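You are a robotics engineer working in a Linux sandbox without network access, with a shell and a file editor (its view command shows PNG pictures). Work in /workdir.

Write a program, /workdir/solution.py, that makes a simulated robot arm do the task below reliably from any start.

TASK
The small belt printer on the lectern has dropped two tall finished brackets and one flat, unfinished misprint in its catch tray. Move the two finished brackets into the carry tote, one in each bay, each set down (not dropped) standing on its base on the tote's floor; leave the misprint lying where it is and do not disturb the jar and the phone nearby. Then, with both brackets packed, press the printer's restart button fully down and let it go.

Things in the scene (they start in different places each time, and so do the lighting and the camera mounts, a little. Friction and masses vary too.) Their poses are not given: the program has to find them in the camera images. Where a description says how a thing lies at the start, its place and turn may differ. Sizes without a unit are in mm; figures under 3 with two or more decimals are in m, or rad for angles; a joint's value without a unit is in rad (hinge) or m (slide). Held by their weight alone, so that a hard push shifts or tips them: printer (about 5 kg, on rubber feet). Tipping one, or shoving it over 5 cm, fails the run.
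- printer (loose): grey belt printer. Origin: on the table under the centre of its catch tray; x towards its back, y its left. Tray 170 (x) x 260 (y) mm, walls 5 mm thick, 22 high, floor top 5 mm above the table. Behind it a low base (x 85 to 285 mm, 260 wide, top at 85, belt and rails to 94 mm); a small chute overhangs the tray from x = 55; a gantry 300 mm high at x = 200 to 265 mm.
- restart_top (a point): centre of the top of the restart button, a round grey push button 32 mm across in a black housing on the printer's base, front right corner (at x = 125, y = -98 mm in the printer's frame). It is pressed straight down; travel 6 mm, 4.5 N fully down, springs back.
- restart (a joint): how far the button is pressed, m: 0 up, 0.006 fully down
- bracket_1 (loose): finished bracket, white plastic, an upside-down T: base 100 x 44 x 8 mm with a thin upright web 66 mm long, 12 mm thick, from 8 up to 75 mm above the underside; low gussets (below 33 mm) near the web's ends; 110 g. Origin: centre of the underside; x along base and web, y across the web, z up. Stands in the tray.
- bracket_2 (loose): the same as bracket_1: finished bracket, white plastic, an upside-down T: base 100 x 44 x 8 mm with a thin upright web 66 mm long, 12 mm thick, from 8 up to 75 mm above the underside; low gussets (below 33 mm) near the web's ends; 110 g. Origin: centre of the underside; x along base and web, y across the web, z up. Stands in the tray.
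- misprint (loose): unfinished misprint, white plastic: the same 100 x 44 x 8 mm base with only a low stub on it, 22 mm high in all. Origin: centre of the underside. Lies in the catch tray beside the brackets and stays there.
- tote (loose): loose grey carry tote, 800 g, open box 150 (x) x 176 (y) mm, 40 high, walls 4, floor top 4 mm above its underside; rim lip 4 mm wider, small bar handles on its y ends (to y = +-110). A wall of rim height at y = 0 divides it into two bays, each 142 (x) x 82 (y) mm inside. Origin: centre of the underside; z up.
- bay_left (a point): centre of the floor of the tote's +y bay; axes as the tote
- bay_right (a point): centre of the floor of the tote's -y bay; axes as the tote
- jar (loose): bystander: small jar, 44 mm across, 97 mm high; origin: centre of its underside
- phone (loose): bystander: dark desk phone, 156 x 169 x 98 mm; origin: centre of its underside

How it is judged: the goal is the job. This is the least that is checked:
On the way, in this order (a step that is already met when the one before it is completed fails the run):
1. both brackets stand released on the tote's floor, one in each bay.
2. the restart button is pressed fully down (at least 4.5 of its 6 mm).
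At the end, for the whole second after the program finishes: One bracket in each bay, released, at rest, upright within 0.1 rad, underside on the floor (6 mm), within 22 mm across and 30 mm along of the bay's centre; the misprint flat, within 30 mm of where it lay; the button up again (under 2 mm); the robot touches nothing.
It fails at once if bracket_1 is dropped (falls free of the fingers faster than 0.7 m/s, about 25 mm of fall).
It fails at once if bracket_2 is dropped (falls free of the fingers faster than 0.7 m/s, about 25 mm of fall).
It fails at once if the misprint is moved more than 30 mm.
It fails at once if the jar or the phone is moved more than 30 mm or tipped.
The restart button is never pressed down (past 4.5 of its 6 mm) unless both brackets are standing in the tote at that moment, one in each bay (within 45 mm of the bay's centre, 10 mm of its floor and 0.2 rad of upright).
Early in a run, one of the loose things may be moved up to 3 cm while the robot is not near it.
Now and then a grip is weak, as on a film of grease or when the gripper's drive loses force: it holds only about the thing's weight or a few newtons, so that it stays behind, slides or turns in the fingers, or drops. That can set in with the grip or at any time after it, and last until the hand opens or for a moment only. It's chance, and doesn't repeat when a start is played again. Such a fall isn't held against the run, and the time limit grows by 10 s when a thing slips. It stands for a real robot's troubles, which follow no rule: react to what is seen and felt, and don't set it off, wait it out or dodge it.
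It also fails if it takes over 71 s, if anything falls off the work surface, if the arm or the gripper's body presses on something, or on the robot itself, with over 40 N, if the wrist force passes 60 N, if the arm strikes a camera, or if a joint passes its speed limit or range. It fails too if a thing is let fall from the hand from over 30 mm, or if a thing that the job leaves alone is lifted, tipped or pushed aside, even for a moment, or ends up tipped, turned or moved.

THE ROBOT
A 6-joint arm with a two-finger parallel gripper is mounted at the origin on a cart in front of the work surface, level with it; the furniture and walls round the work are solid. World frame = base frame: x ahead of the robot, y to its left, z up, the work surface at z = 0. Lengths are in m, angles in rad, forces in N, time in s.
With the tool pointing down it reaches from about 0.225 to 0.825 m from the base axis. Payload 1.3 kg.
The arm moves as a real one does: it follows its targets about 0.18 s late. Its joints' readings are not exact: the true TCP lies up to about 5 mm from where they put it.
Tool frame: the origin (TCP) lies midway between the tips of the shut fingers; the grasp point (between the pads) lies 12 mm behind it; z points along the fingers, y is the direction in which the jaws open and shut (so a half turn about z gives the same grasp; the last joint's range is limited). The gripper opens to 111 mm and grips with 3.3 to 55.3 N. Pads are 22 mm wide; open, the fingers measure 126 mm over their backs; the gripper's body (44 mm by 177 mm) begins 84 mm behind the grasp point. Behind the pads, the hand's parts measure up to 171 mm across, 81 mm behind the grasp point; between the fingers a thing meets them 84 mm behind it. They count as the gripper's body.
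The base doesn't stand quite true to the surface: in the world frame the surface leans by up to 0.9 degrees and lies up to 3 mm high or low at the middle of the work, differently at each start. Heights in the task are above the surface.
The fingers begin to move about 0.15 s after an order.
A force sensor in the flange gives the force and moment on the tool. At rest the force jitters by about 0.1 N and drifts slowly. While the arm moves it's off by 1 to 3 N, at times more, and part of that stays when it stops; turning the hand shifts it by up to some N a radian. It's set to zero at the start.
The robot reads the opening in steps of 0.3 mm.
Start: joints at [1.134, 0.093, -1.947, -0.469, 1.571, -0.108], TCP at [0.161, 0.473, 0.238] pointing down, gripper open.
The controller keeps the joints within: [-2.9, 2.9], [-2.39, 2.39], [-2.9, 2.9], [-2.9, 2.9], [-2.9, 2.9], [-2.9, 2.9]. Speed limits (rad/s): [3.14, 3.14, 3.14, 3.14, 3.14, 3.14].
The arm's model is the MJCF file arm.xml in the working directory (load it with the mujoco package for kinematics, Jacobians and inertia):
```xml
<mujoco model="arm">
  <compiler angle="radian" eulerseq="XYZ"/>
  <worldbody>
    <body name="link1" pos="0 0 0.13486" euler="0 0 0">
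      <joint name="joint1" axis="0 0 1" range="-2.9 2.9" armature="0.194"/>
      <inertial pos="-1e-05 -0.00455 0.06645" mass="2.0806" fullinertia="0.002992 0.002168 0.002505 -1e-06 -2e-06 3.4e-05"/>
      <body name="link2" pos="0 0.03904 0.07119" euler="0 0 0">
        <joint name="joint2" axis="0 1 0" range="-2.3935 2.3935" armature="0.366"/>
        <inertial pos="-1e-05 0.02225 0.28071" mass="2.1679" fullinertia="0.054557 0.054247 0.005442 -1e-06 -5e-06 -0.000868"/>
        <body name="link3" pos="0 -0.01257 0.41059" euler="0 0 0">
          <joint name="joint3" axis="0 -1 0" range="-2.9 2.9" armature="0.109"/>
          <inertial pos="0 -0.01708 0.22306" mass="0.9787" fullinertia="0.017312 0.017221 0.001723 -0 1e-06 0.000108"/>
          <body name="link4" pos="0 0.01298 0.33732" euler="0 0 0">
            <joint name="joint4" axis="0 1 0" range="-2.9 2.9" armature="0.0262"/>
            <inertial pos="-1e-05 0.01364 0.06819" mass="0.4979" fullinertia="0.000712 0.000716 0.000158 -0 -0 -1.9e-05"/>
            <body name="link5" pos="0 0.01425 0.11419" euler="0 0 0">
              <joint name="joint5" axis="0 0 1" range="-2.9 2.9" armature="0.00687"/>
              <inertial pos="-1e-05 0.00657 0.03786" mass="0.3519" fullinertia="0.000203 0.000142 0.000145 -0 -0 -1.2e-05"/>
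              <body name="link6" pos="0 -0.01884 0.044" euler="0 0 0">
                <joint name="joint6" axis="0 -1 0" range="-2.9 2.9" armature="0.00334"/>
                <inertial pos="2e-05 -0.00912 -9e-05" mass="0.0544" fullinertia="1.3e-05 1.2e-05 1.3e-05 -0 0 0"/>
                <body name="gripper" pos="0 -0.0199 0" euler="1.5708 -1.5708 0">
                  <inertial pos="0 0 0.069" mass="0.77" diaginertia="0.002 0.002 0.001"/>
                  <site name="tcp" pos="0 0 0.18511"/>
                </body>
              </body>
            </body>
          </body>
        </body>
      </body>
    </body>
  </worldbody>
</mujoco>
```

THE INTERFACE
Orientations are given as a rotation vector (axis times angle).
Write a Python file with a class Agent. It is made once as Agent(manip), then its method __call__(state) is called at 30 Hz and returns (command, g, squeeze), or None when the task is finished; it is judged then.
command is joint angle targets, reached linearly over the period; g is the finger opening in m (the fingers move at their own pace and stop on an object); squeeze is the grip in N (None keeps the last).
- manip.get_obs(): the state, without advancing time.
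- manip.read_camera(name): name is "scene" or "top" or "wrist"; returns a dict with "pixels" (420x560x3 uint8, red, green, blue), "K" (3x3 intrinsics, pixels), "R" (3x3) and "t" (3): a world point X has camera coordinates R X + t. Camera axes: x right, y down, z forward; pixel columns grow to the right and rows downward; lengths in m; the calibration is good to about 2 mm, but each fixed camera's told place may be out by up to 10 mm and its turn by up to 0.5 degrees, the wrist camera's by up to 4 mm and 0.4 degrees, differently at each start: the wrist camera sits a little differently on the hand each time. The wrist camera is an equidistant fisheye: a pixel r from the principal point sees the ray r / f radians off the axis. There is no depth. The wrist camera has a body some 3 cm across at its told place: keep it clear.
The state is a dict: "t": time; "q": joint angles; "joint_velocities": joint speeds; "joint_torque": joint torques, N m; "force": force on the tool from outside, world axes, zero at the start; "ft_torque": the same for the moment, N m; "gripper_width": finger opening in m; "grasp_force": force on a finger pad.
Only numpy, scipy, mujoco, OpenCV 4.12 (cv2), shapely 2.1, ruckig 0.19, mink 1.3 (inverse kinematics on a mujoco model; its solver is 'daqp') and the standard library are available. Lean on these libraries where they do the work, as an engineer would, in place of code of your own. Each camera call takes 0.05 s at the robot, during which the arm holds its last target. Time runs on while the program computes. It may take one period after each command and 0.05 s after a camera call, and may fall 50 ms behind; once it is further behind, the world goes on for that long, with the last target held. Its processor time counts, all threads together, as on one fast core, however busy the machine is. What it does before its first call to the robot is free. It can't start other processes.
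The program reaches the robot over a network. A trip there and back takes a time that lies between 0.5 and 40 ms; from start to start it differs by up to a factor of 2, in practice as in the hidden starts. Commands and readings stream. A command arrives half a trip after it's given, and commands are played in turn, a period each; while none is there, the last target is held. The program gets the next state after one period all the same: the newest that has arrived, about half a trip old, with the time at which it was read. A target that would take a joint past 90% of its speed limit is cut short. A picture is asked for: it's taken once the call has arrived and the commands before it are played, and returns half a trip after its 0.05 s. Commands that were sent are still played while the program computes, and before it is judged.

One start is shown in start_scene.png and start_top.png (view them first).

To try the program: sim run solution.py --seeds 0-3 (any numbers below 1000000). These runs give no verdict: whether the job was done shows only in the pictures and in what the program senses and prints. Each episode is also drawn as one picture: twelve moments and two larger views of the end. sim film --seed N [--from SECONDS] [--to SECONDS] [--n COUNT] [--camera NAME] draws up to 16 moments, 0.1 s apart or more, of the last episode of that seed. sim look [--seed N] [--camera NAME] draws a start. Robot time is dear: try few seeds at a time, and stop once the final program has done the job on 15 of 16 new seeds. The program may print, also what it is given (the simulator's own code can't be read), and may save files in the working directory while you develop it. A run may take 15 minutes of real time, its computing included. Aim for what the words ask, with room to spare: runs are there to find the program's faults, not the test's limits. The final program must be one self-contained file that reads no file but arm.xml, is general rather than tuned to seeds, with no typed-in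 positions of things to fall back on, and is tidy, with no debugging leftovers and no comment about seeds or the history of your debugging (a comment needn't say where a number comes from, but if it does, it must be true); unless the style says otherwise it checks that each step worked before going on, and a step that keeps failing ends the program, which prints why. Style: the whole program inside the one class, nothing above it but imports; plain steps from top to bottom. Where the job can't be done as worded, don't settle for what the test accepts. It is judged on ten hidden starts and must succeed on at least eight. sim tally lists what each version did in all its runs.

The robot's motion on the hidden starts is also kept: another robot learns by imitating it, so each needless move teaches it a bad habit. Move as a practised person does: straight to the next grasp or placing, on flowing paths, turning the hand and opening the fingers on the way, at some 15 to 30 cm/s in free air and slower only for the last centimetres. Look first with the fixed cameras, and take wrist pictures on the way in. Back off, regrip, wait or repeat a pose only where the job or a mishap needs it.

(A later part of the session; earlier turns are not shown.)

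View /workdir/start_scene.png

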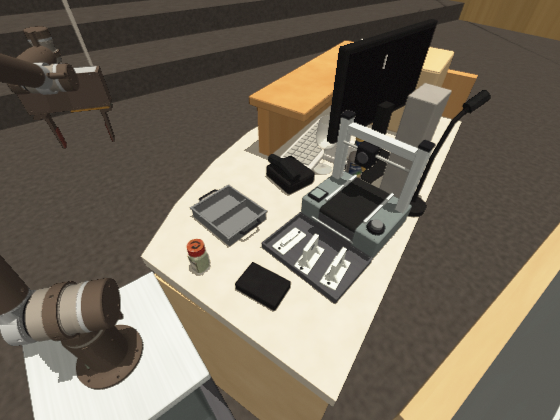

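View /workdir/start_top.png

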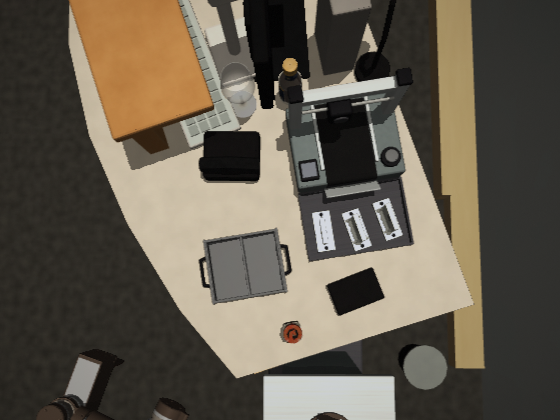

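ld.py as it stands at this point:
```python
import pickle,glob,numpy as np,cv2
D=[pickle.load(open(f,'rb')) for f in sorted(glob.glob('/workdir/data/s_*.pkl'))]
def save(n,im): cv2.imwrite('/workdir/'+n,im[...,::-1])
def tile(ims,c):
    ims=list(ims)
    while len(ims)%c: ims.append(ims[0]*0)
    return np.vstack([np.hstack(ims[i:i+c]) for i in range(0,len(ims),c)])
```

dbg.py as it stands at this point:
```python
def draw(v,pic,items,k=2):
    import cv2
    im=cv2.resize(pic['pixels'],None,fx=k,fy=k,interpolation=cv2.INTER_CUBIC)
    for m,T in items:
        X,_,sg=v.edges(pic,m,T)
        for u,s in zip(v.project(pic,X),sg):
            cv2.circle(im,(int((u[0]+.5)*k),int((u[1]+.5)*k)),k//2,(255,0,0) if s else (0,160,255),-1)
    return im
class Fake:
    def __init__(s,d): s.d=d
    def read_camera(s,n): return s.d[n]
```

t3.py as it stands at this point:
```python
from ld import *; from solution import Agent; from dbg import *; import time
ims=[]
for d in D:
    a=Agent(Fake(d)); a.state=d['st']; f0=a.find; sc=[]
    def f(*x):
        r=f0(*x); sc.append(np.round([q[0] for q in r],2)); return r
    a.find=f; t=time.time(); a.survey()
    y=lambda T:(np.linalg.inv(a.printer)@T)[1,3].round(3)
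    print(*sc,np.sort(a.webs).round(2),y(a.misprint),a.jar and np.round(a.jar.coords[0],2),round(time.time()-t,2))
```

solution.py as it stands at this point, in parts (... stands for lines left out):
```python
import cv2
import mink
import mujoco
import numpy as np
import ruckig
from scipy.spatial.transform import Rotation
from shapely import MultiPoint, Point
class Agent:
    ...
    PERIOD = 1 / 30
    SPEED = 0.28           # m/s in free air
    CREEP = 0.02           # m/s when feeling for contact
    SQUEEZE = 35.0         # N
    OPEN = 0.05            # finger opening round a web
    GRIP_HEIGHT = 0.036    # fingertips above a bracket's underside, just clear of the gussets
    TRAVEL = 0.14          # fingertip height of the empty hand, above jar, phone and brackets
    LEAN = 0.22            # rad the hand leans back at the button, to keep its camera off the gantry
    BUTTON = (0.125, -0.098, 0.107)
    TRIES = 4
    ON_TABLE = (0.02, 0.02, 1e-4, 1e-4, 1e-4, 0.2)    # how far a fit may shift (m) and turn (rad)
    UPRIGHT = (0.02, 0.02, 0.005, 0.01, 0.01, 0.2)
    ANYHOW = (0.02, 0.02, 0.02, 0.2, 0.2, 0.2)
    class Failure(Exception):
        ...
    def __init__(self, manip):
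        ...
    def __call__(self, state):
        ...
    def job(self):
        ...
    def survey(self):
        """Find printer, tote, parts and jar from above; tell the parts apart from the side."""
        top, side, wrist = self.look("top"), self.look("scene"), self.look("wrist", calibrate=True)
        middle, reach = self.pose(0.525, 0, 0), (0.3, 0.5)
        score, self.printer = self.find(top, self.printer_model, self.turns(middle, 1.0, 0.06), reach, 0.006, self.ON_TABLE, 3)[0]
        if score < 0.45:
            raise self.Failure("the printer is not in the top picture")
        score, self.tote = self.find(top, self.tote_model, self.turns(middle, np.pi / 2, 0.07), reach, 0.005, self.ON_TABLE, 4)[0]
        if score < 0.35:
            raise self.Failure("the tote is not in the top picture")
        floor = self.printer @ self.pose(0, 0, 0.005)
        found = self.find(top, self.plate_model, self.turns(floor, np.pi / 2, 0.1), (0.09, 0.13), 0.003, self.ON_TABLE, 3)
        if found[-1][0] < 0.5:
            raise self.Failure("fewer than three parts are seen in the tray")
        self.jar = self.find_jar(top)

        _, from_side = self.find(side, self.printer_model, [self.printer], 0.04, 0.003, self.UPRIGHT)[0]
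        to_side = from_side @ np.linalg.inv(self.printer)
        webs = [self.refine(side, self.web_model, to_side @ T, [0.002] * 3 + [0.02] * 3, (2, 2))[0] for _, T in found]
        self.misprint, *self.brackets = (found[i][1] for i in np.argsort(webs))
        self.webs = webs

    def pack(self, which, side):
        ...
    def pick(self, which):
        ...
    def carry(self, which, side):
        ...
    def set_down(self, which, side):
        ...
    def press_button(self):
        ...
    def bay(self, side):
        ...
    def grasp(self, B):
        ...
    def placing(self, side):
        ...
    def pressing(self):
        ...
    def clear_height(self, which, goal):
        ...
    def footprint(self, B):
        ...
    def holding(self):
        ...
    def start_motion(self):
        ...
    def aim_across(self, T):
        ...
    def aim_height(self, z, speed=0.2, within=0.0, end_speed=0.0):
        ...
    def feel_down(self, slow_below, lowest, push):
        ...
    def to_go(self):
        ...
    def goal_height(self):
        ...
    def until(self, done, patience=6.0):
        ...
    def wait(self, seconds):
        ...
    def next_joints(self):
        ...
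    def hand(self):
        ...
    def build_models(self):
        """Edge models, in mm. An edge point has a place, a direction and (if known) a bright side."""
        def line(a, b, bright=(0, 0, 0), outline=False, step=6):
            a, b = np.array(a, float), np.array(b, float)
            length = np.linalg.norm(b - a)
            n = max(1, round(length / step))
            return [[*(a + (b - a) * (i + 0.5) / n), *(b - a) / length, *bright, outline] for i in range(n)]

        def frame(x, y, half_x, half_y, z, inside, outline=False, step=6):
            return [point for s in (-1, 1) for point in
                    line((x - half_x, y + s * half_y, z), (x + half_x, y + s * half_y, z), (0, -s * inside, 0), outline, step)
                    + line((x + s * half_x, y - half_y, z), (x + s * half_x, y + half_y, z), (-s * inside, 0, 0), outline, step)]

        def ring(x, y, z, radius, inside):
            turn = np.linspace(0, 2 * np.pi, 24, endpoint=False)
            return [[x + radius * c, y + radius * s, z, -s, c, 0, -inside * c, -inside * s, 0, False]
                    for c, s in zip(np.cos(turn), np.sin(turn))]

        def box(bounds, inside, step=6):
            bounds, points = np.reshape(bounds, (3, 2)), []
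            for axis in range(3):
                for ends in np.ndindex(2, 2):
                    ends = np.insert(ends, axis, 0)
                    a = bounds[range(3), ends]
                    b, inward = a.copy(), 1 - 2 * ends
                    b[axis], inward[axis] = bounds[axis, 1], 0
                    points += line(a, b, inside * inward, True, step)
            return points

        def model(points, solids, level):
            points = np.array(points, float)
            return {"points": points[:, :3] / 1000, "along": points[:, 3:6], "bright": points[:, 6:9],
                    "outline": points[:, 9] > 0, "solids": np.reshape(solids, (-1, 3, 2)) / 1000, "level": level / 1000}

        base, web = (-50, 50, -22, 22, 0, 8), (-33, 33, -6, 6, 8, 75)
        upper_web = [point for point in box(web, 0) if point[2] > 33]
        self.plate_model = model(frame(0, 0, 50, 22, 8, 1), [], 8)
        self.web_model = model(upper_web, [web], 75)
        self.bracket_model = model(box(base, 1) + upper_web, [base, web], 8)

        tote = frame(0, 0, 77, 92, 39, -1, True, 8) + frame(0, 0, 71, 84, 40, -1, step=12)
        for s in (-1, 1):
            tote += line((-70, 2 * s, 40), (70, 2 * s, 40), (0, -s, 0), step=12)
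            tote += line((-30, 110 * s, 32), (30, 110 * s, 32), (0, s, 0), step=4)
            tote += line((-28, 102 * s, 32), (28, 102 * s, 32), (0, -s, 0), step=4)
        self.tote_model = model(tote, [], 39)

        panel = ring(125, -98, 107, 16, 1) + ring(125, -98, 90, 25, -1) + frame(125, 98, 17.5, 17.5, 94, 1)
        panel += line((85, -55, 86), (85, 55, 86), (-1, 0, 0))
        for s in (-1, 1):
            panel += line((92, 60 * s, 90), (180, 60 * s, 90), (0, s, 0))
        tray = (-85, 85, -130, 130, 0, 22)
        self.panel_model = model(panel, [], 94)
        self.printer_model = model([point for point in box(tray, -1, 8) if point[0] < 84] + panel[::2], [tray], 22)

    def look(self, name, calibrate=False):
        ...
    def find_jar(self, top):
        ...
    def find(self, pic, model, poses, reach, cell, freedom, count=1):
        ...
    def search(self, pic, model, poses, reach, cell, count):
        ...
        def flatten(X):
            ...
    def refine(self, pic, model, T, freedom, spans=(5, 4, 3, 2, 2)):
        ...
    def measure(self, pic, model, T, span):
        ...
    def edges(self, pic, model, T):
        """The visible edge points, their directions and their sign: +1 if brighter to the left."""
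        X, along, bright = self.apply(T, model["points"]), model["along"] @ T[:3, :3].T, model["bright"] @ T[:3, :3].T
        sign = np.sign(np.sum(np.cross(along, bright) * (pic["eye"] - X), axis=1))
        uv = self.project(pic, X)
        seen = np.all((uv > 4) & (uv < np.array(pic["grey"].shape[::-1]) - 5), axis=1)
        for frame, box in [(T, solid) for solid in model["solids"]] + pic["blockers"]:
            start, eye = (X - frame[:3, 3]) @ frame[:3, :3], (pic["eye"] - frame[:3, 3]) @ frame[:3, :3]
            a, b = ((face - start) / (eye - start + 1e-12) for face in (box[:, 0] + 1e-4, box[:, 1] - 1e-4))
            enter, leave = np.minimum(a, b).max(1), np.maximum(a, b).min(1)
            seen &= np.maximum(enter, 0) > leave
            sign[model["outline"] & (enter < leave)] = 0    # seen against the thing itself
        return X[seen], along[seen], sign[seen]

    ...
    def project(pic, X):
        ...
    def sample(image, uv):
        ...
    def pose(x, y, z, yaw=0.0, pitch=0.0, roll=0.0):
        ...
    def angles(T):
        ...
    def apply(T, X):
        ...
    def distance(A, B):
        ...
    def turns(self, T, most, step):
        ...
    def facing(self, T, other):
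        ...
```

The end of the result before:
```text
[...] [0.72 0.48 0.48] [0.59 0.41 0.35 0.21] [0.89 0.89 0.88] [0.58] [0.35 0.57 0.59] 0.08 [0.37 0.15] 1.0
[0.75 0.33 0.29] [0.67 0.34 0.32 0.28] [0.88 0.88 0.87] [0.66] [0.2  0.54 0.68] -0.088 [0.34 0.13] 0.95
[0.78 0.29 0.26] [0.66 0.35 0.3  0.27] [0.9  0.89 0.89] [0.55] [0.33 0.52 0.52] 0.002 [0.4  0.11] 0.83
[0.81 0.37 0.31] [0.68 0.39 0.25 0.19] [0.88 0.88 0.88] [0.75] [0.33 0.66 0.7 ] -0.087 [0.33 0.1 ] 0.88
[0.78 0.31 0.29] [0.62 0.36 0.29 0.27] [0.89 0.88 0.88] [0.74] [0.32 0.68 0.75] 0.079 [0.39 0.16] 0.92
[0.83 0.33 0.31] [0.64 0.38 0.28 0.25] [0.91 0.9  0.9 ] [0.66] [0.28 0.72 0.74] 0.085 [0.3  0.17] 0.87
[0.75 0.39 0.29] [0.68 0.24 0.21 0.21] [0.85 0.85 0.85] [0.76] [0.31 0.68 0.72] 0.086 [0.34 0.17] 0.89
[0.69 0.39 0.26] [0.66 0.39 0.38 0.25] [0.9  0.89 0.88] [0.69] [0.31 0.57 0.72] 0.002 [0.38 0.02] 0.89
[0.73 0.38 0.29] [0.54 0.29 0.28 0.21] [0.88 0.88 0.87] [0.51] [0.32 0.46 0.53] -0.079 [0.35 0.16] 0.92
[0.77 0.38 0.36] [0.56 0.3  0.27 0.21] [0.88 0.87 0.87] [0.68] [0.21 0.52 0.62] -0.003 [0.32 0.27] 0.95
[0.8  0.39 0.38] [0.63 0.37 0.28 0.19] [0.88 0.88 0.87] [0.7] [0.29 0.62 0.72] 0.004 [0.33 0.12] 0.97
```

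```bash
cd /workdir; cat > t4.py <<'E'
from ld import *; from solution import Agent; from dbg import *; import time
ims=[]
for i in (0,17,11,9,13,3):
    d=D[i]
    a=Agent(Fake(d)); a.state=d['st']; f0=a.refine; rec=[]
    def f(p,m,T,*x):
        r=f0(p,m,T,*x)
        if p['K'][0,0]<350: rec.append((m,r[1])); print(round(r[0],2),(r[1]-T)[:3,3].round(4))
        return r
    a.refine=f; a.survey(); print((rec[0][1]-a.printer)[:3,3].round(4))
    ims.append(draw(a,a.look('scene'),rec,4)[680:1340,960:1700])
save('a.png',tile(ims,3))
E
python t4.py
```

View /workdir/a.png

```text
0.41 [-0.0029 -0.0011  0.0008]
0.33 [-0.     -0.0006 -0.0003]
0.38 [ 0.0003 -0.0007 -0.0003]
0.32 [-0.0004 -0.0003 -0.0004]
[ 0.0031 -0.0221  0.0008]
0.51 [-0.0061  0.0018  0.0011]
0.53 [ 0.0002 -0.0009 -0.0006]
0.46 [-0.0002 -0.0003 -0.0004]
0.32 [-0.0001  0.0003  0.0002]
[ 0.0029 -0.0012  0.0011]
0.55 [ 0.0035  0.0044 -0.0023]
0.52 [ 0.0003 -0.0006 -0.0001]
0.33 [0.0001 0.0002 0.0002]
0.52 [ 0.0007 -0.0007 -0.0001]
[-0.0025 -0.0016 -0.0023]
0.58 [-0.0037  0.0007  0.0008]
0.57 [ 0.0001 -0.0003 -0.0001]
0.59 [ 0.0003 -0.0002  0.    ]
0.35 [-0.0001  0.0005  0.0003]
[-0.0187  0.0007  0.0008]
0.74 [-0.0015  0.0009  0.0007]
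0.75 [-0.0003  0.0004  0.    ]
0.32 [-0.0001  0.0004  0.0002]
0.68 [-0.0004  0.0005 -0.    ]
[-0.0105 -0.0051  0.0007]
0.68 [ 0.0009  0.0003 -0.0023]
0.2 [ 0.0002 -0.0001  0.0001]
0.7 [-0.0001 -0.0008 -0.0006]
0.5 [-0.0005 -0.0007 -0.0008]
[-0.0021  0.0093 -0.0023]
```

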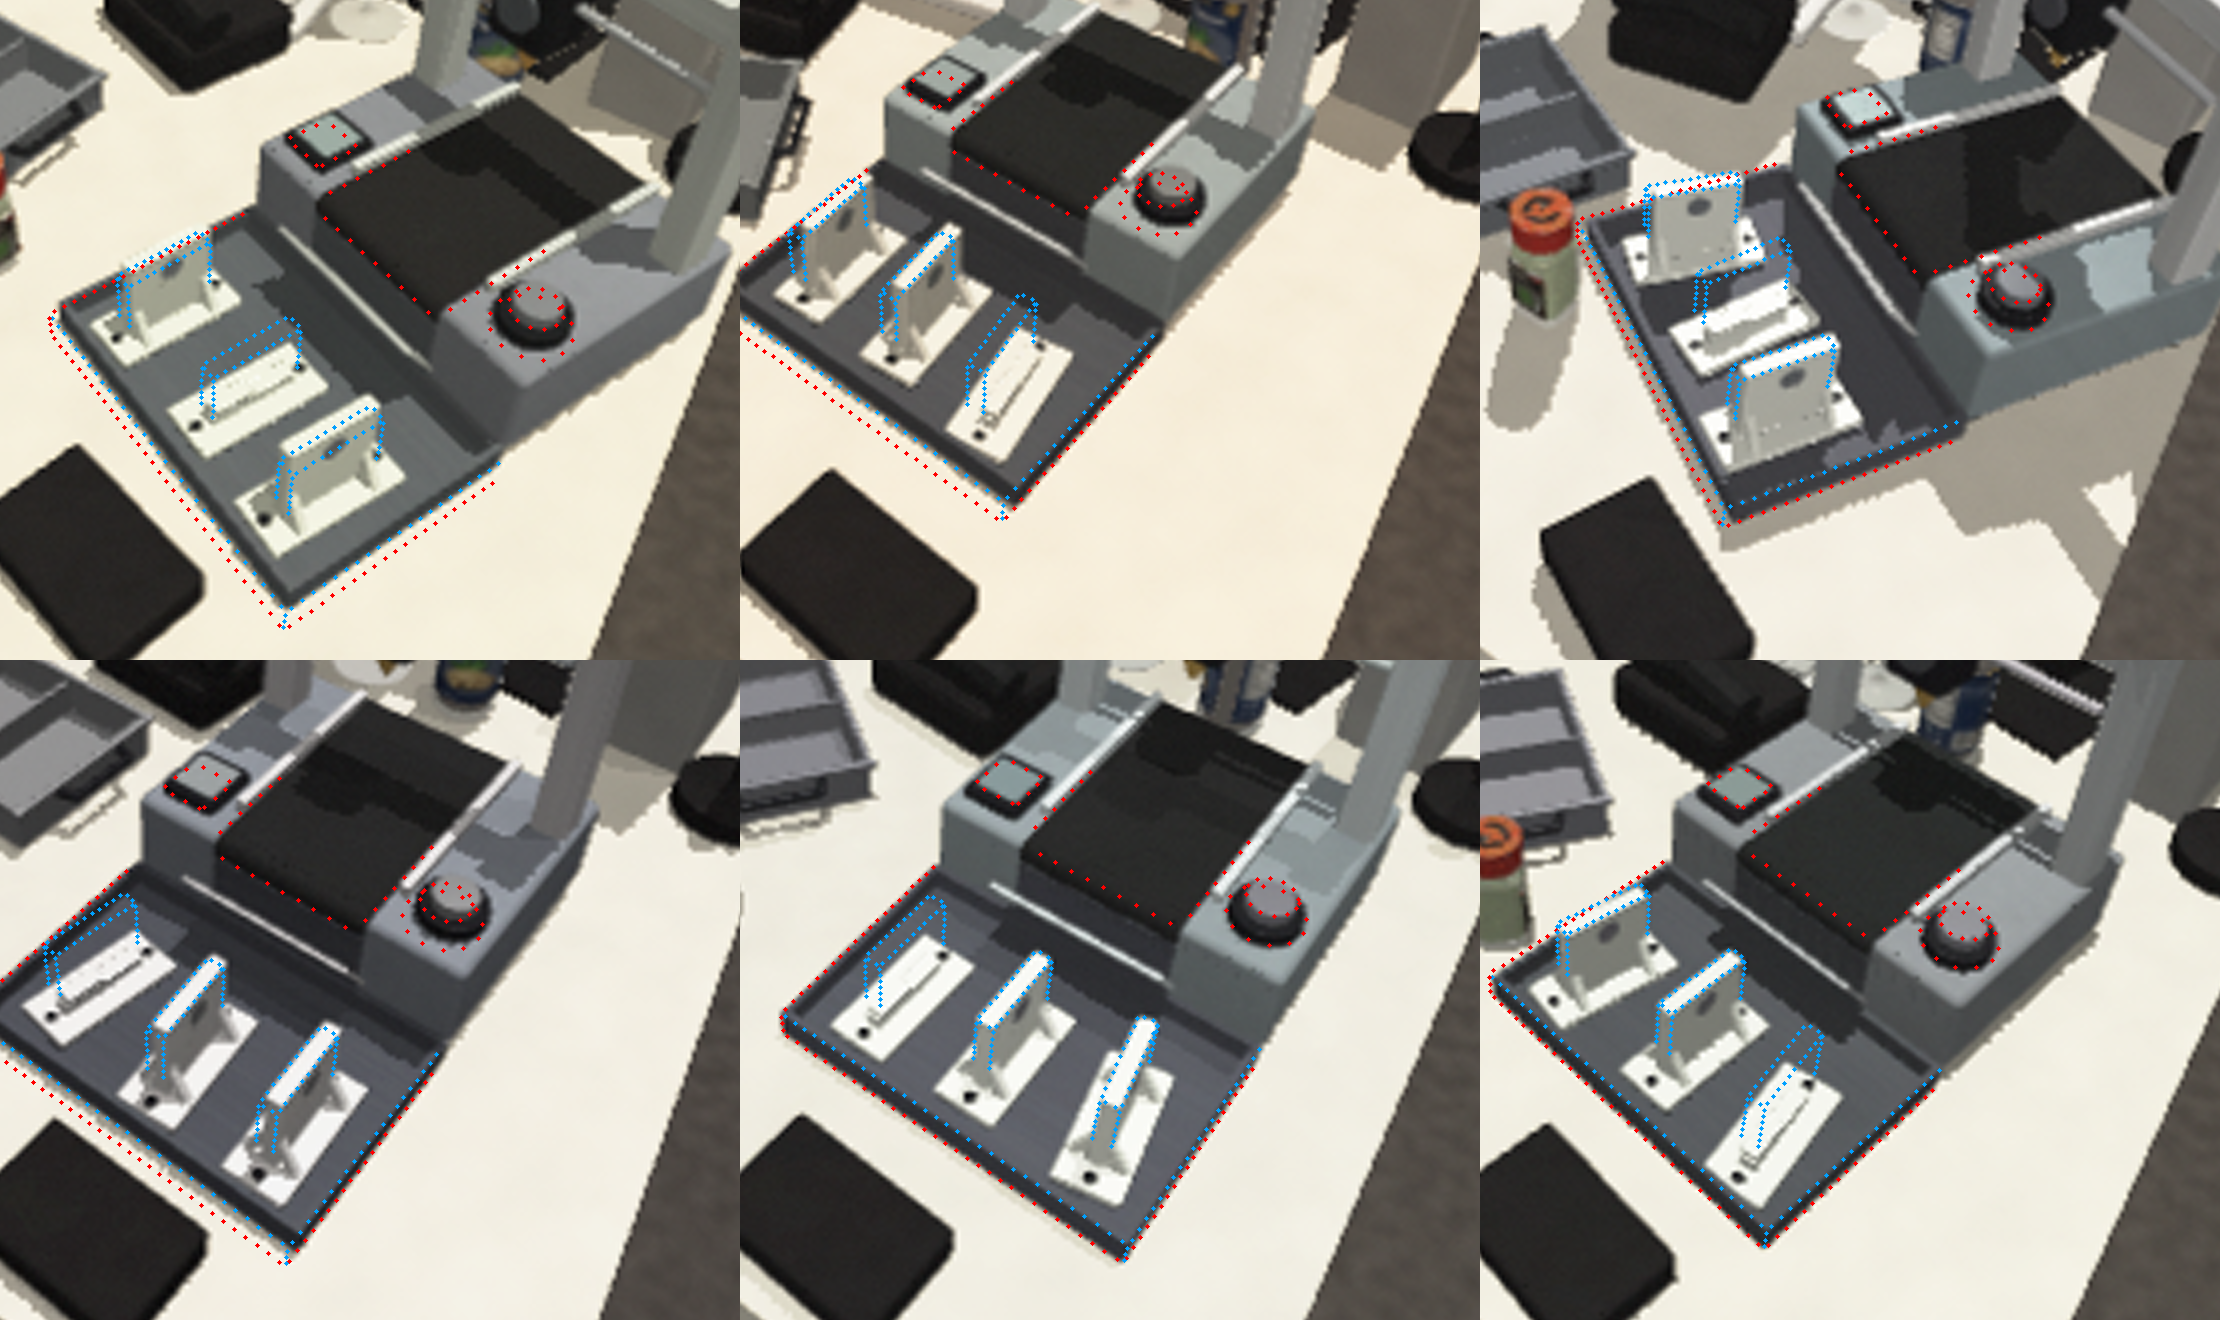

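```bash
cd /workdir; python - <<'E'
s=open('solution.py').read()
s=s.replace('''            sign[model["outline"] & (enter < leave)] = 0    # seen against the thing itself
''','''            seen &= ~model["outline"] | (enter > leave)    # an outline must stand against the background
''')
s=s.replace("points += line(a, b, inside * inward, True, step)","points += line(a, b, inside * inward, inside != 0, step)")
s=s.replace("self.tote_model = model(tote, [], 39)","self.tote_model = model(tote, [(-75, 75, -88, 88, 0, 36)], 39)")
s=s.replace('''        webs = [self.refine(side, self.web_model, to_side @ T, [0.002] * 3 + [0.02] * 3, (2, 2))[0] for _, T in found]
''','''        webs = []
        for _, T in found:
            _, T = self.refine(side, self.bracket_model, to_side @ T, self.UPRIGHT, (3, 2, 2))
            webs.append(self.refine(side, self.web_model, T, [0.001] * 3 + [0.01] * 3, (1.5,))[0])
''')
open('solution.py','w').write(s)
E
python t3.py
cat > wrap.py <<'E'
Base=Agent
class Agent(Base):
    def __init__(s,m):
        s.log=[]; s.pics=[]; s.fits=[]; s.depth=0; Base.__init__(s,m)
    def look(s,n,**k):
        p=Base.look(s,n,**k); p['time']=s.state['t']; p['name']=n; p['id']=len(s.pics); s.pics.append(p); return p
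    def refine(s,p,m,T,*a):
        r=Base.refine(s,p,m,T,*a)
        name=[k for k,v in vars(s).items() if v is m][0]
        s.fits.append((p['id'],name,r[0],r[1].copy(),T.copy())); return r
    def __call__(s,st):
        import pickle,time
        try: r=Base.__call__(s,st)
        except Exception:
            import traceback; print(traceback.format_exc()); r=None
        s.log.append([st['t'],*s.across.current_position[:2],s.goal_height(),*s.hand()[:3,3],*st['force'],st['gripper_width'],st['grasp_force'],*st['ft_torque'],*s.across.current_position[2:]])
        if r is None:
            for n in ('top','scene','wrist'): s.look(n)
            f='/workdir/data/r_%d.pkl'%time.time_ns()
            pickle.dump(dict(log=np.array(s.log),pics=[{k:v for k,v in p.items() if k!='grey'} for p in s.pics],fits=s.fits,tote=s.tote,printer=s.printer,brackets=s.brackets),open(f,'wb'))
            print(f[14:],'in tote:',[((np.linalg.inv(s.tote)@B)[:3,3]*1000).round(1).tolist() for B in s.brackets])
        return r
E
cat > rn.sh <<'E'
cat solution.py wrap.py $2 > test.py; sim run test.py --seeds $1
E
cat > rep.py <<'E'
import sys; from ld import *; from solution import Agent; from dbg import *
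np.set_printoptions(precision=1,suppress=True,linewidth=170)
def load(i): return pickle.load(open(sorted(glob.glob('data/r_*'))[i],'rb'))
if __name__=='__main__':
    a=Agent(None); r=load(int(sys.argv[1])); ims=[]
    for p in r['pics'][3:]:
        p['grey']=p['pixels'][...,0]
        fs=[f for f in r['fits'] if f[0]==p['id']]
        for f in fs: print(p['id'],p['name'],round(p['time'],2),f[1],round(f[2],2),f[3][:3,3]*1000,np.degrees(a.angles(f[3])),'moved',(f[3]-f[4])[:3,3]*1000)
        if fs:
            im=draw(a,p,[(getattr(a,f[1]),f[3]) for f in fs]); cv2.putText(im,'%d %.1f'%(p['id'],p['time']),(10,820),0,1.2,(255,255,0),2); ims.append(cv2.resize(im,None,fx=.6,fy=.6,interpolation=cv2.INTER_AREA))
    save('a.png',tile(ims,3))
E
sh rn.sh 0; python rep.py -1
```

View /workdir/a.png

```text
[0.71 0.46 0.4 ] [0.59 0.34 0.26 0.22] [0.88 0.87 0.87] [0.68] [0.17 0.44 0.7 ] -0.006 [0.4  0.19] 0.93
[0.8  0.44 0.29] [0.57 0.36 0.3  0.28] [0.89 0.89 0.85] [0.61] [0.39 0.5  0.68] 0.079 [0.35 0.09] 0.91
[0.77 0.42 0.33] [0.64 0.32 0.29 0.22] [0.9  0.9  0.89] [0.71] [0.29 0.55 0.7 ] -0.085 [0.35 0.16] 0.72
[0.82 0.48 0.46] [0.61 0.38 0.29 0.29] [0.9  0.89 0.86] [0.68] [0.18 0.39 0.7 ] -0.084 [0.4  0.14] 0.71
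[0.76 0.4  0.37] [0.7  0.36 0.27 0.25] [0.88 0.88 0.87] [0.7] [0.14 0.47 0.73] -0.086 [0.38 0.12] 0.81
[0.79 0.44 0.34] [0.66 0.36 0.29 0.24] [0.88 0.87 0.87] [0.7] [0.13 0.46 0.67] 0.001 [0.37 0.09] 0.85
[0.71 0.39 0.33] [0.55 0.29 0.27 0.26] [0.88 0.88 0.87] [0.68] [0.27 0.52 0.73] -0.082 [0.31 0.14] 0.74
[0.8  0.41 0.35] [0.61 0.38 0.31 0.22] [0.89 0.88 0.88] [0.71] [0.28 0.39 0.68] -0.079 [0.38 0.1 ] 0.87
[0.8 0.4 0.3] [0.57 0.35 0.33 0.28] [0.9  0.88 0.88] [0.73] [0.27 0.62 0.68] -0.084 [0.36 0.08] 0.75
[0.72 0.48 0.47] [0.58 0.41 0.33 0.2 ] [0.89 0.89 0.88] [0.76] [0.42 0.69 0.7 ] 0.08 [0.37 0.15] 0.75
[0.75 0.49 0.45] [0.67 0.37 0.34 0.28] [0.88 0.88 0.87] [0.69] [0.26 0.45 0.68] -0.088 [0.34 0.13] 0.69
[0.78 0.29 0.18] [0.66 0.37 0.3  0.23] [0.9  0.89 0.89] [0.58] [0.33 0.35 0.51] 0.002 [0.4  0.11] 0.7
[0.8  0.44 0.3 ] [0.68 0.39 0.32 0.22] [0.88 0.88 0.88] [0.75] [0.28 0.64 0.7 ] -0.087 [0.33 0.1 ] 0.67
[0.78 0.41 0.36] [0.62 0.39 0.31 0.27] [0.89 0.88 0.88] [0.77] [0.29 0.68 0.76] 0.079 [0.39 0.16] 0.68
[0.82 0.43 0.36] [0.64 0.39 0.29 0.25] [0.91 0.9  0.9 ] [0.73] [0.3  0.7  0.73] 0.085 [0.3  0.17] 0.83
[0.74 0.42 0.38] [0.69 0.31 0.26 0.25] [0.85 0.85 0.85] [0.74] [0.27 0.69 0.71] 0.086 [0.34 0.17] 0.64
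[0.71 0.38 0.36] [0.66 0.38 0.36 0.35] [0.9  0.89 0.89] [0.7] [0.3  0.56 0.73] 0.003 [0.38 0.02] 0.69
[0.73 0.27 0.26] [0.54 0.28 0.28 0.21] [0.88 0.88 0.87] [0.68] [0.22 0.54 0.77] -0.079 [0.35 0.16] 0.8
[0.75 0.36 0.35] [0.62 0.35 0.28 0.27] [0.89 0.87 0.87] [0.7] [0.25 0.36 0.63] -0.003 [0.32 0.27] 0.89
[0.78 0.38 0.37] [0.63 0.38 0.28 0.27] [0.88 0.88 0.88] [0.73] [0.2  0.52 0.71] 0.003 [0.33 0.12] 0.92
seed 0: ran (21.37 s, 0.44 s of it while the program computed)
  peaks (forces smoothed over 0.04 s; joint_speed as a share of its limit): {'wrist_N': 24.7, 'joint_speed': 0.24}
  printed:
    Both brackets are packed and the restart button was pressed.
    r_1799215495625970757.pkl in tote: [[2.6, 49.0, 7.1], [4.3, -39.8, 6.9]]
seed 0 drawn, picture: /workdir/pics/film_24_0.png
1 run
3 wrist 2.77 printer_model 0.77 [508.3 -60.2   1.7] [-9.9  0.  -0. ] moved [-2.5  1.   1.7]
3 wrist 2.77 bracket_model 0.67 [490.2 -55.4   6.1] [-5.1 -0.1 -0.1] moved [-0.3  1.  -0.6]
4 wrist 3.4 bracket_model 0.62 [490.  -52.7   7.1] [-4.8 -0.2  0.1] moved [-0.2  2.7  1. ]
6 wrist 6.19 bracket_model 0.56 [530.8 140.4  69.6] [-12.7   0.3   0.7] moved [-1.3  0.1 -0.1]
6 wrist 6.19 tote_model 0.29 [549.8 188.   -0.9] [-16.8   0.    0.1] moved [ 2.   0.1 -0.9]
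7 wrist 8.53 bracket_model 0.52 [561.7 246.    7.1] [-17.3   0.    0.1] moved [0.2 0.9 3.1]
8 wrist 9.95 printer_model 0.67 [505.4 -61.8  -1.8] [-9.9 -0.2  0.2] moved [ 1.1 -1.6 -3.5]
8 wrist 9.95 bracket_model 0.69 [ 479.2 -136.4    4.5] [-21.4  -0.1   0.3] moved [-0.2  0.6  1.7]
9 wrist 10.55 bracket_model 0.6 [ 479.8 -135.3    5.2] [-21.1  -0.1   0.6] moved [0.6 1.2 0.6]
11 wrist 13.41 bracket_model 0.54 [513.4  57.5  70.4] [-19.   -0.3   1.2] moved [-0.7  0.  -1.5]
11 wrist 13.41 tote_model 0.27 [556.2 202.2  -0.3] [-16.3  -0.   -0. ] moved [ 2.3  2.3 -0.3]
12 wrist 15.83 bracket_model 0.54 [537.3 160.6   6.9] [-15.6  -0.1   0.1] moved [1.  1.8 2.9]
13 wrist 17.3 panel_model 0.48 [506.4 -61.2   1.9] [-9.5 -0.3  0.1] moved [-0.9 -1.4  3.7]
```

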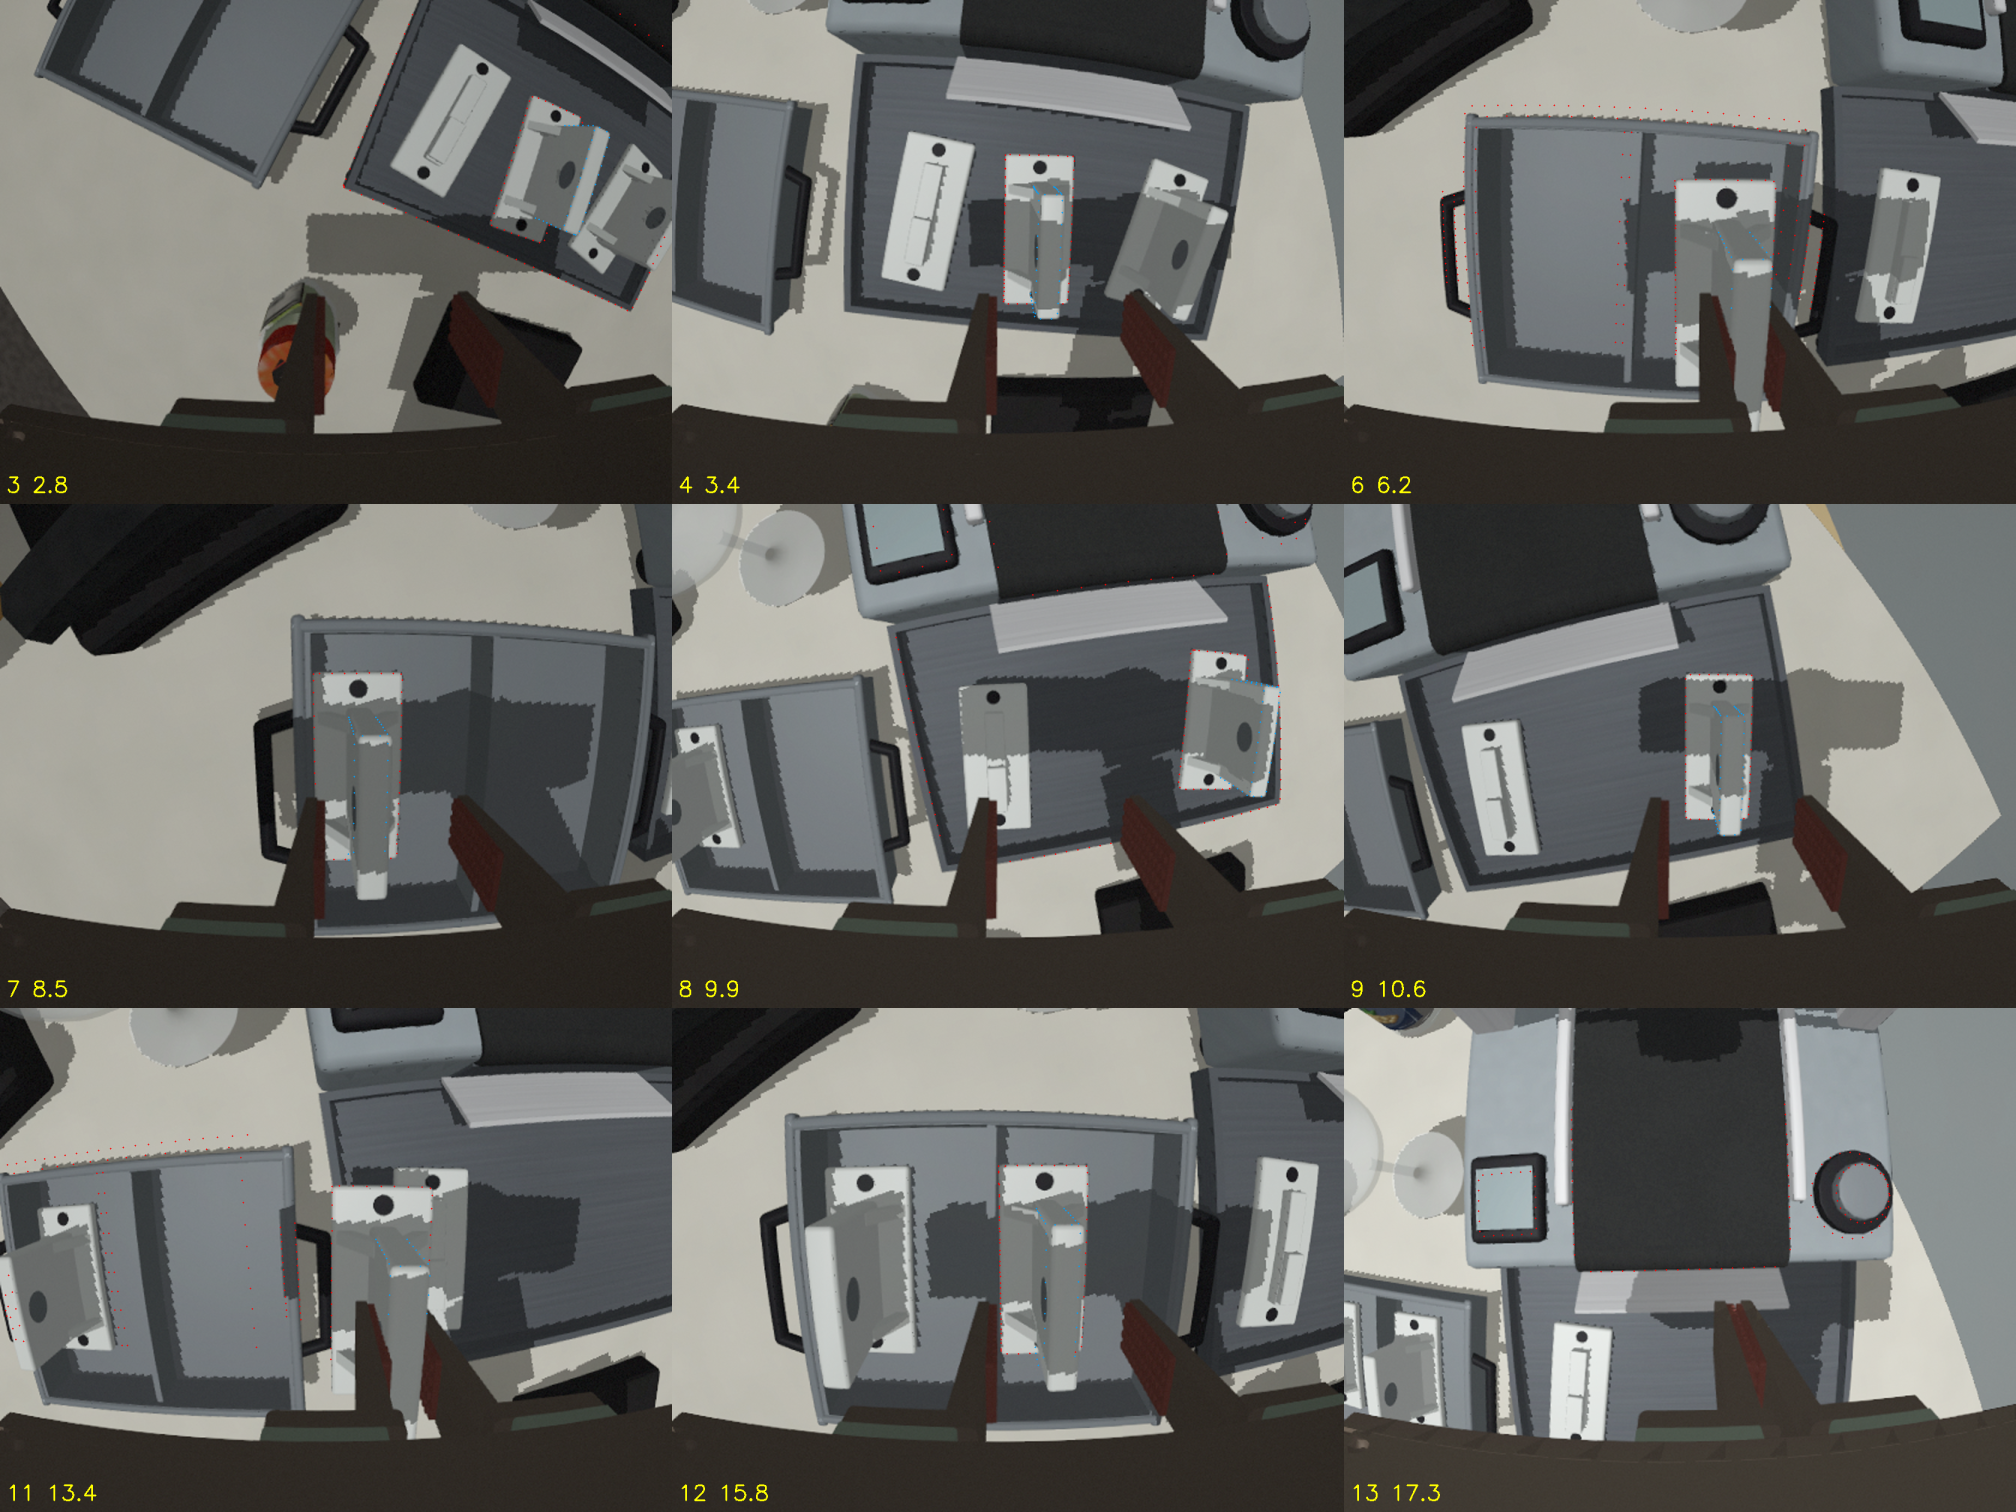

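```bash
cd /workdir; cat > t5.py <<'E'
from rep import *
a=Agent(None); r=load(-1)
def grey(p): p['grey']=cv2.GaussianBlur(cv2.cvtColor(p["pixels"], cv2.COLOR_RGB2GRAY).astype(np.float32), (0, 0), 0.7); return p
p=grey(r['pics'][11]); print(r['tote'][:3,3]*1000)
T=r['tote']
mt=cv2.matchTemplate; K=[]
def m2(f,s,m): o=mt(f,s,m); K.append((f,s,o)); return o
cv2.matchTemplate=m2
print(a.search(p,a.tote_model,[T],.055,.003,1)[0][:3,3]*1000)
f,s,o=K[0]; z=lambda x:cv2.resize(np.clip(x,0,255).astype(np.uint8),(500,500),interpolation=0)
save('a.png',np.hstack([z(f[...,:3]*127+127),z(s[...,:3]*5000+127),z(np.dstack([o]*3)*400)])); print(o.max())
np.set_printoptions(precision=1)
L=r['log']
for t0,t1 in ((4,5.2),(6.9,8.2),(18,21.5)):
    for l in L[(L[:,0]>t0)&(L[:,0]<t1)][::2]: print('%.2f'%l[0],l[1:7]*1000,l[7:10],'%.1f %.1f'%(l[10]*1000,l[11]))
    print()
E
python t5.py
```

View /workdir/a.png

```text
[544.9 199.9   0. ]
[553.9 199.9   0. ]
0.53588575
4.03 [489.9 -52.8  43.9 493.7 -54.2  68.8] [ 4.8 -5.8  0.7] 50.1 0.0
4.10 [489.9 -52.8  43.1 493.4 -54.   60. ] [ 5.8 -6.8 -0.2] 50.1 0.0
4.17 [489.9 -52.8  43.1 493.1 -54.   53.3] [ 5.3 -6.9 -0.4] 50.1 0.0
4.23 [489.9 -52.8  43.1 492.8 -53.9  49.1] [ 5.9 -7.   0.2] 50.1 0.0
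4.36 [489.9 -52.8  43.1 491.7 -53.7  45.4] [ 5.3 -6.3 -0.8] 50.1 0.0
4.42 [489.9 -52.8  43.1 491.3 -53.6  44.6] [ 5.1 -6.2 -0.4] 44.7 0.0
4.49 [489.9 -52.8  43.1 490.9 -53.6  44.1] [ 5.5 -6.1 -0.3] 35.2 0.0
4.56 [489.9 -52.8  43.1 490.6 -53.5  43.8] [ 5.8 -6.  -0.1] 25.0 0.0
4.62 [489.9 -52.8  43.1 490.4 -53.5  43.6] [ 5.4 -6.6  0.1] 14.6 0.0
4.69 [489.9 -52.8  43.4 490.5 -52.8  43.6] [ 5.4 -6.6  0.8] 11.9 35.0
4.76 [489.9 -52.8  45.4 490.5 -52.7  43.6] [ 5.5 -6.4  0.3] 11.9 35.0
4.83 [489.9 -52.8  50.9 490.5 -52.7  43.6] [ 5.4 -6.4  0.2] 11.9 35.0
4.89 [489.9 -52.8  60.1 490.5 -52.7  43.6] [ 5.8 -6.5  0.6] 11.9 35.0
4.96 [489.9 -52.8  71.6 488.9 -52.2  43.8] [ 6.2 -6.2  0. ] 11.9 35.0
5.03 [489.9 -52.7  83.4 485.3 -51.8  46.1] [ 5.4 -6.4 -3. ] 11.9 35.0
5.09 [490.1 -52.1  93.9 484.1 -51.4  53.4] [ 4.7 -6.1 -2.9] 11.9 35.0
5.16 [490.6 -49.7 101.4 484.3 -51.2  63.2] [ 3.7 -7.1 -3.2] 11.9 35.0

6.92 [558.7 241.3  60.5 557.7 240.3  89.4] [ 4.5 -7.5 -0.2] 11.9 35.0
6.99 [558.7 241.3  53.6 560.6 241.4  82.8] [ 5.9 -7.9 -0.4] 11.9 35.0
7.06 [558.7 241.3  49.9 561.6 242.4  74.6] [ 5.1 -7.4  0.2] 11.9 35.0
7.12 [558.7 241.3  48.3 561.  242.3  65.4] [ 4.9 -7.1 -0.1] 11.9 35.0
7.19 [558.7 241.3  47.5 560.4 242.2  58.5] [ 5.6 -7.2 -0.8] 11.9 35.0
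7.26 [558.7 241.3  46.2 560.  242.2  53.9] [ 5.4 -7.3 -1.7] 11.9 35.0
7.33 [558.7 241.3  44.9 559.7 242.2  51.1] [ 5.9 -7.9 -1.2] 11.9 35.0
7.39 [558.7 241.3  43.6 559.5 242.3  49.2] [ 5.4 -7.7 -0.2] 11.9 35.0
7.46 [558.7 241.3  42.2 559.2 242.5  47.6] [ 5.5 -7.7 -0.9] 11.9 35.0
7.53 [558.7 241.3  40.9 558.8 242.7  45.9] [ 6.  -7.3 -0.9] 11.9 35.0
7.59 [558.7 241.3  39.6 559.5 242.9  45.5] [ 5.7 -8.   1.5] 11.9 35.0
7.66 [558.7 241.3  38.3 560.2 243.3  45.4] [ 4.2 -8.3  5.3] 11.9 35.0
7.72 [558.7 241.3  37.9 561.  243.8  45.3] [ 3.  -8.6  8.4] 11.9 35.0
7.79 [558.7 241.3  39.6 561.4 243.9  45.2] [ 1.  -9.6 12.8] 11.9 35.0
7.86 [558.7 241.3  42.3 561.6 242.6  43.1] [ 8.3 -7.   2.3] 14.3 0.0
7.92 [558.7 241.3  44.1 558.  241.4  38.5] [ 5.1 -7.5 -1.5] 22.9 0.0
7.99 [558.7 241.3  44.4 559.3 242.4  40.6] [ 5.6 -8.   1.4] 32.8 0.2
8.06 [558.7 241.3  44.7 558.4 237.4  38.5] [  4.1 -11.1   2.6] 43.2 2.2
8.12 [558.7 241.3  46.8 559.  236.2  38.1] [ 5.7 -7.2  0.2] 48.3 0.0
8.19 [558.7 241.3  52.3 558.7 234.7  38. ] [ 6.1 -8.6 -0. ] 49.5 0.0

18.02 [ 616.9 -179.3  116.7  618.6 -179.   138.7] [ 5.4 -7.   1.6] 0.6 0.0
18.09 [ 616.9 -179.3  115.2  620.2 -178.7  132.3] [ 4.9 -7.2  2.5] 0.6 0.0
18.16 [ 616.9 -179.3  114.   619.9 -177.8  125.5] [ 5.1 -7.   0.5] 0.6 0.0
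18.23 [ 616.9 -179.3  112.7  619.5 -177.   121. ] [ 4.7 -7.9  1.2] 0.6 0.0
18.29 [ 616.9 -179.3  111.4  619.5 -176.3  118.3] [ 6.2 -7.1  1.8] 0.6 0.0
18.36 [ 616.9 -179.3  110.   619.2 -175.9  116.1] [ 5.5 -6.9  2.4] 0.6 0.0
18.43 [ 616.9 -179.3  108.7  618.4 -177.5  114.2] [ 4.8 -7.2  2.3] 0.6 0.0
18.49 [ 616.9 -179.3  107.4  618.2 -178.   112.7] [ 5.3 -6.5  3.3] 0.6 0.7
18.56 [ 616.9 -179.3  106.   618.2 -178.   111.8] [ 3.8 -6.2  4.6] 0.6 0.9
18.62 [ 616.9 -179.3  104.7  618.2 -178.   110.5] [ 3.8 -5.5  3.5] 0.6 1.2
18.69 [ 616.9 -179.3  103.4  618.2 -178.1  109.3] [ 3.5 -5.8  4.7] 0.6 1.5
18.76 [ 616.9 -179.3  102.   618.3 -178.1  108. ] [ 3.2 -5.9  5.7] 0.6 1.9
18.82 [ 616.9 -179.3  100.7  618.3 -178.1  106.7] [ 2.1 -4.9  7.5] 0.6 3.5
18.89 [ 616.9 -179.3   99.4  618.5 -178.2  106.5] [-1.3 -4.2 12.4] 0.6 5.3
18.96 [ 616.9 -179.3   99.   618.6 -178.4  106.3] [-4.6 -3.4 15.7] 0.6 6.9
19.02 [ 616.9 -179.3  100.7  618.7 -178.4  106.2] [-8.1 -2.6 18.8] 0.6 8.6
19.09 [ 616.9 -179.3  103.5  618.8 -178.4  106.2] [-9.7 -2.1 20.5] 0.6 9.4
19.16 [ 616.9 -179.3  107.2  618.8 -178.4  106.2] [-9.6 -1.8 20.6] 0.6 9.3
19.23 [ 616.9 -179.3  113.5  618.8 -178.4  106.1] [-9.3 -1.9 20.9] 0.6 9.4
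19.29 [ 616.9 -179.3  122.5  618.5 -178.3  106.3] [-3.1 -4.2 15.9] 0.6 7.2
19.36 [ 616.9 -179.3  132.4  618.  -178.1  106.7] [ 7.8 -8.4  4.7] 0.6 2.2
19.43 [ 616.9 -179.3  141.5  616.8 -177.8  109.1] [ 8.4 -7.5  3.6] 0.6 1.5
19.49 [ 616.9 -179.3  147.9  614.6 -177.3  113.7] [ 6.3 -7.   1.3] 0.6 0.0
19.56 [ 616.9 -179.3  150.7  612.  -178.7  118.9] [ 6.1 -6.8  0.3] 0.6 0.0
19.62 [ 616.9 -179.3  151.3  612.2 -179.6  127.1] [ 5.5 -6.   1.4] 0.6 0.0
19.69 [ 616.9 -179.3  151.3  613.1 -179.7  134.8] [ 5.3 -7.4  0.9] 0.6 0.0
19.76 [ 616.9 -179.3  151.3  614.3 -179.5  140.8] [ 5.1 -7.1  1.6] 0.6 0.0
19.82 [ 616.9 -179.3  151.3  615.  -179.5  144.5] [ 5.  -7.2  1. ] 0.6 0.0
19.89 [ 616.9 -179.3  151.3  615.3 -179.5  146.7] [ 4.9 -7.   1.2] 0.6 0.0
```

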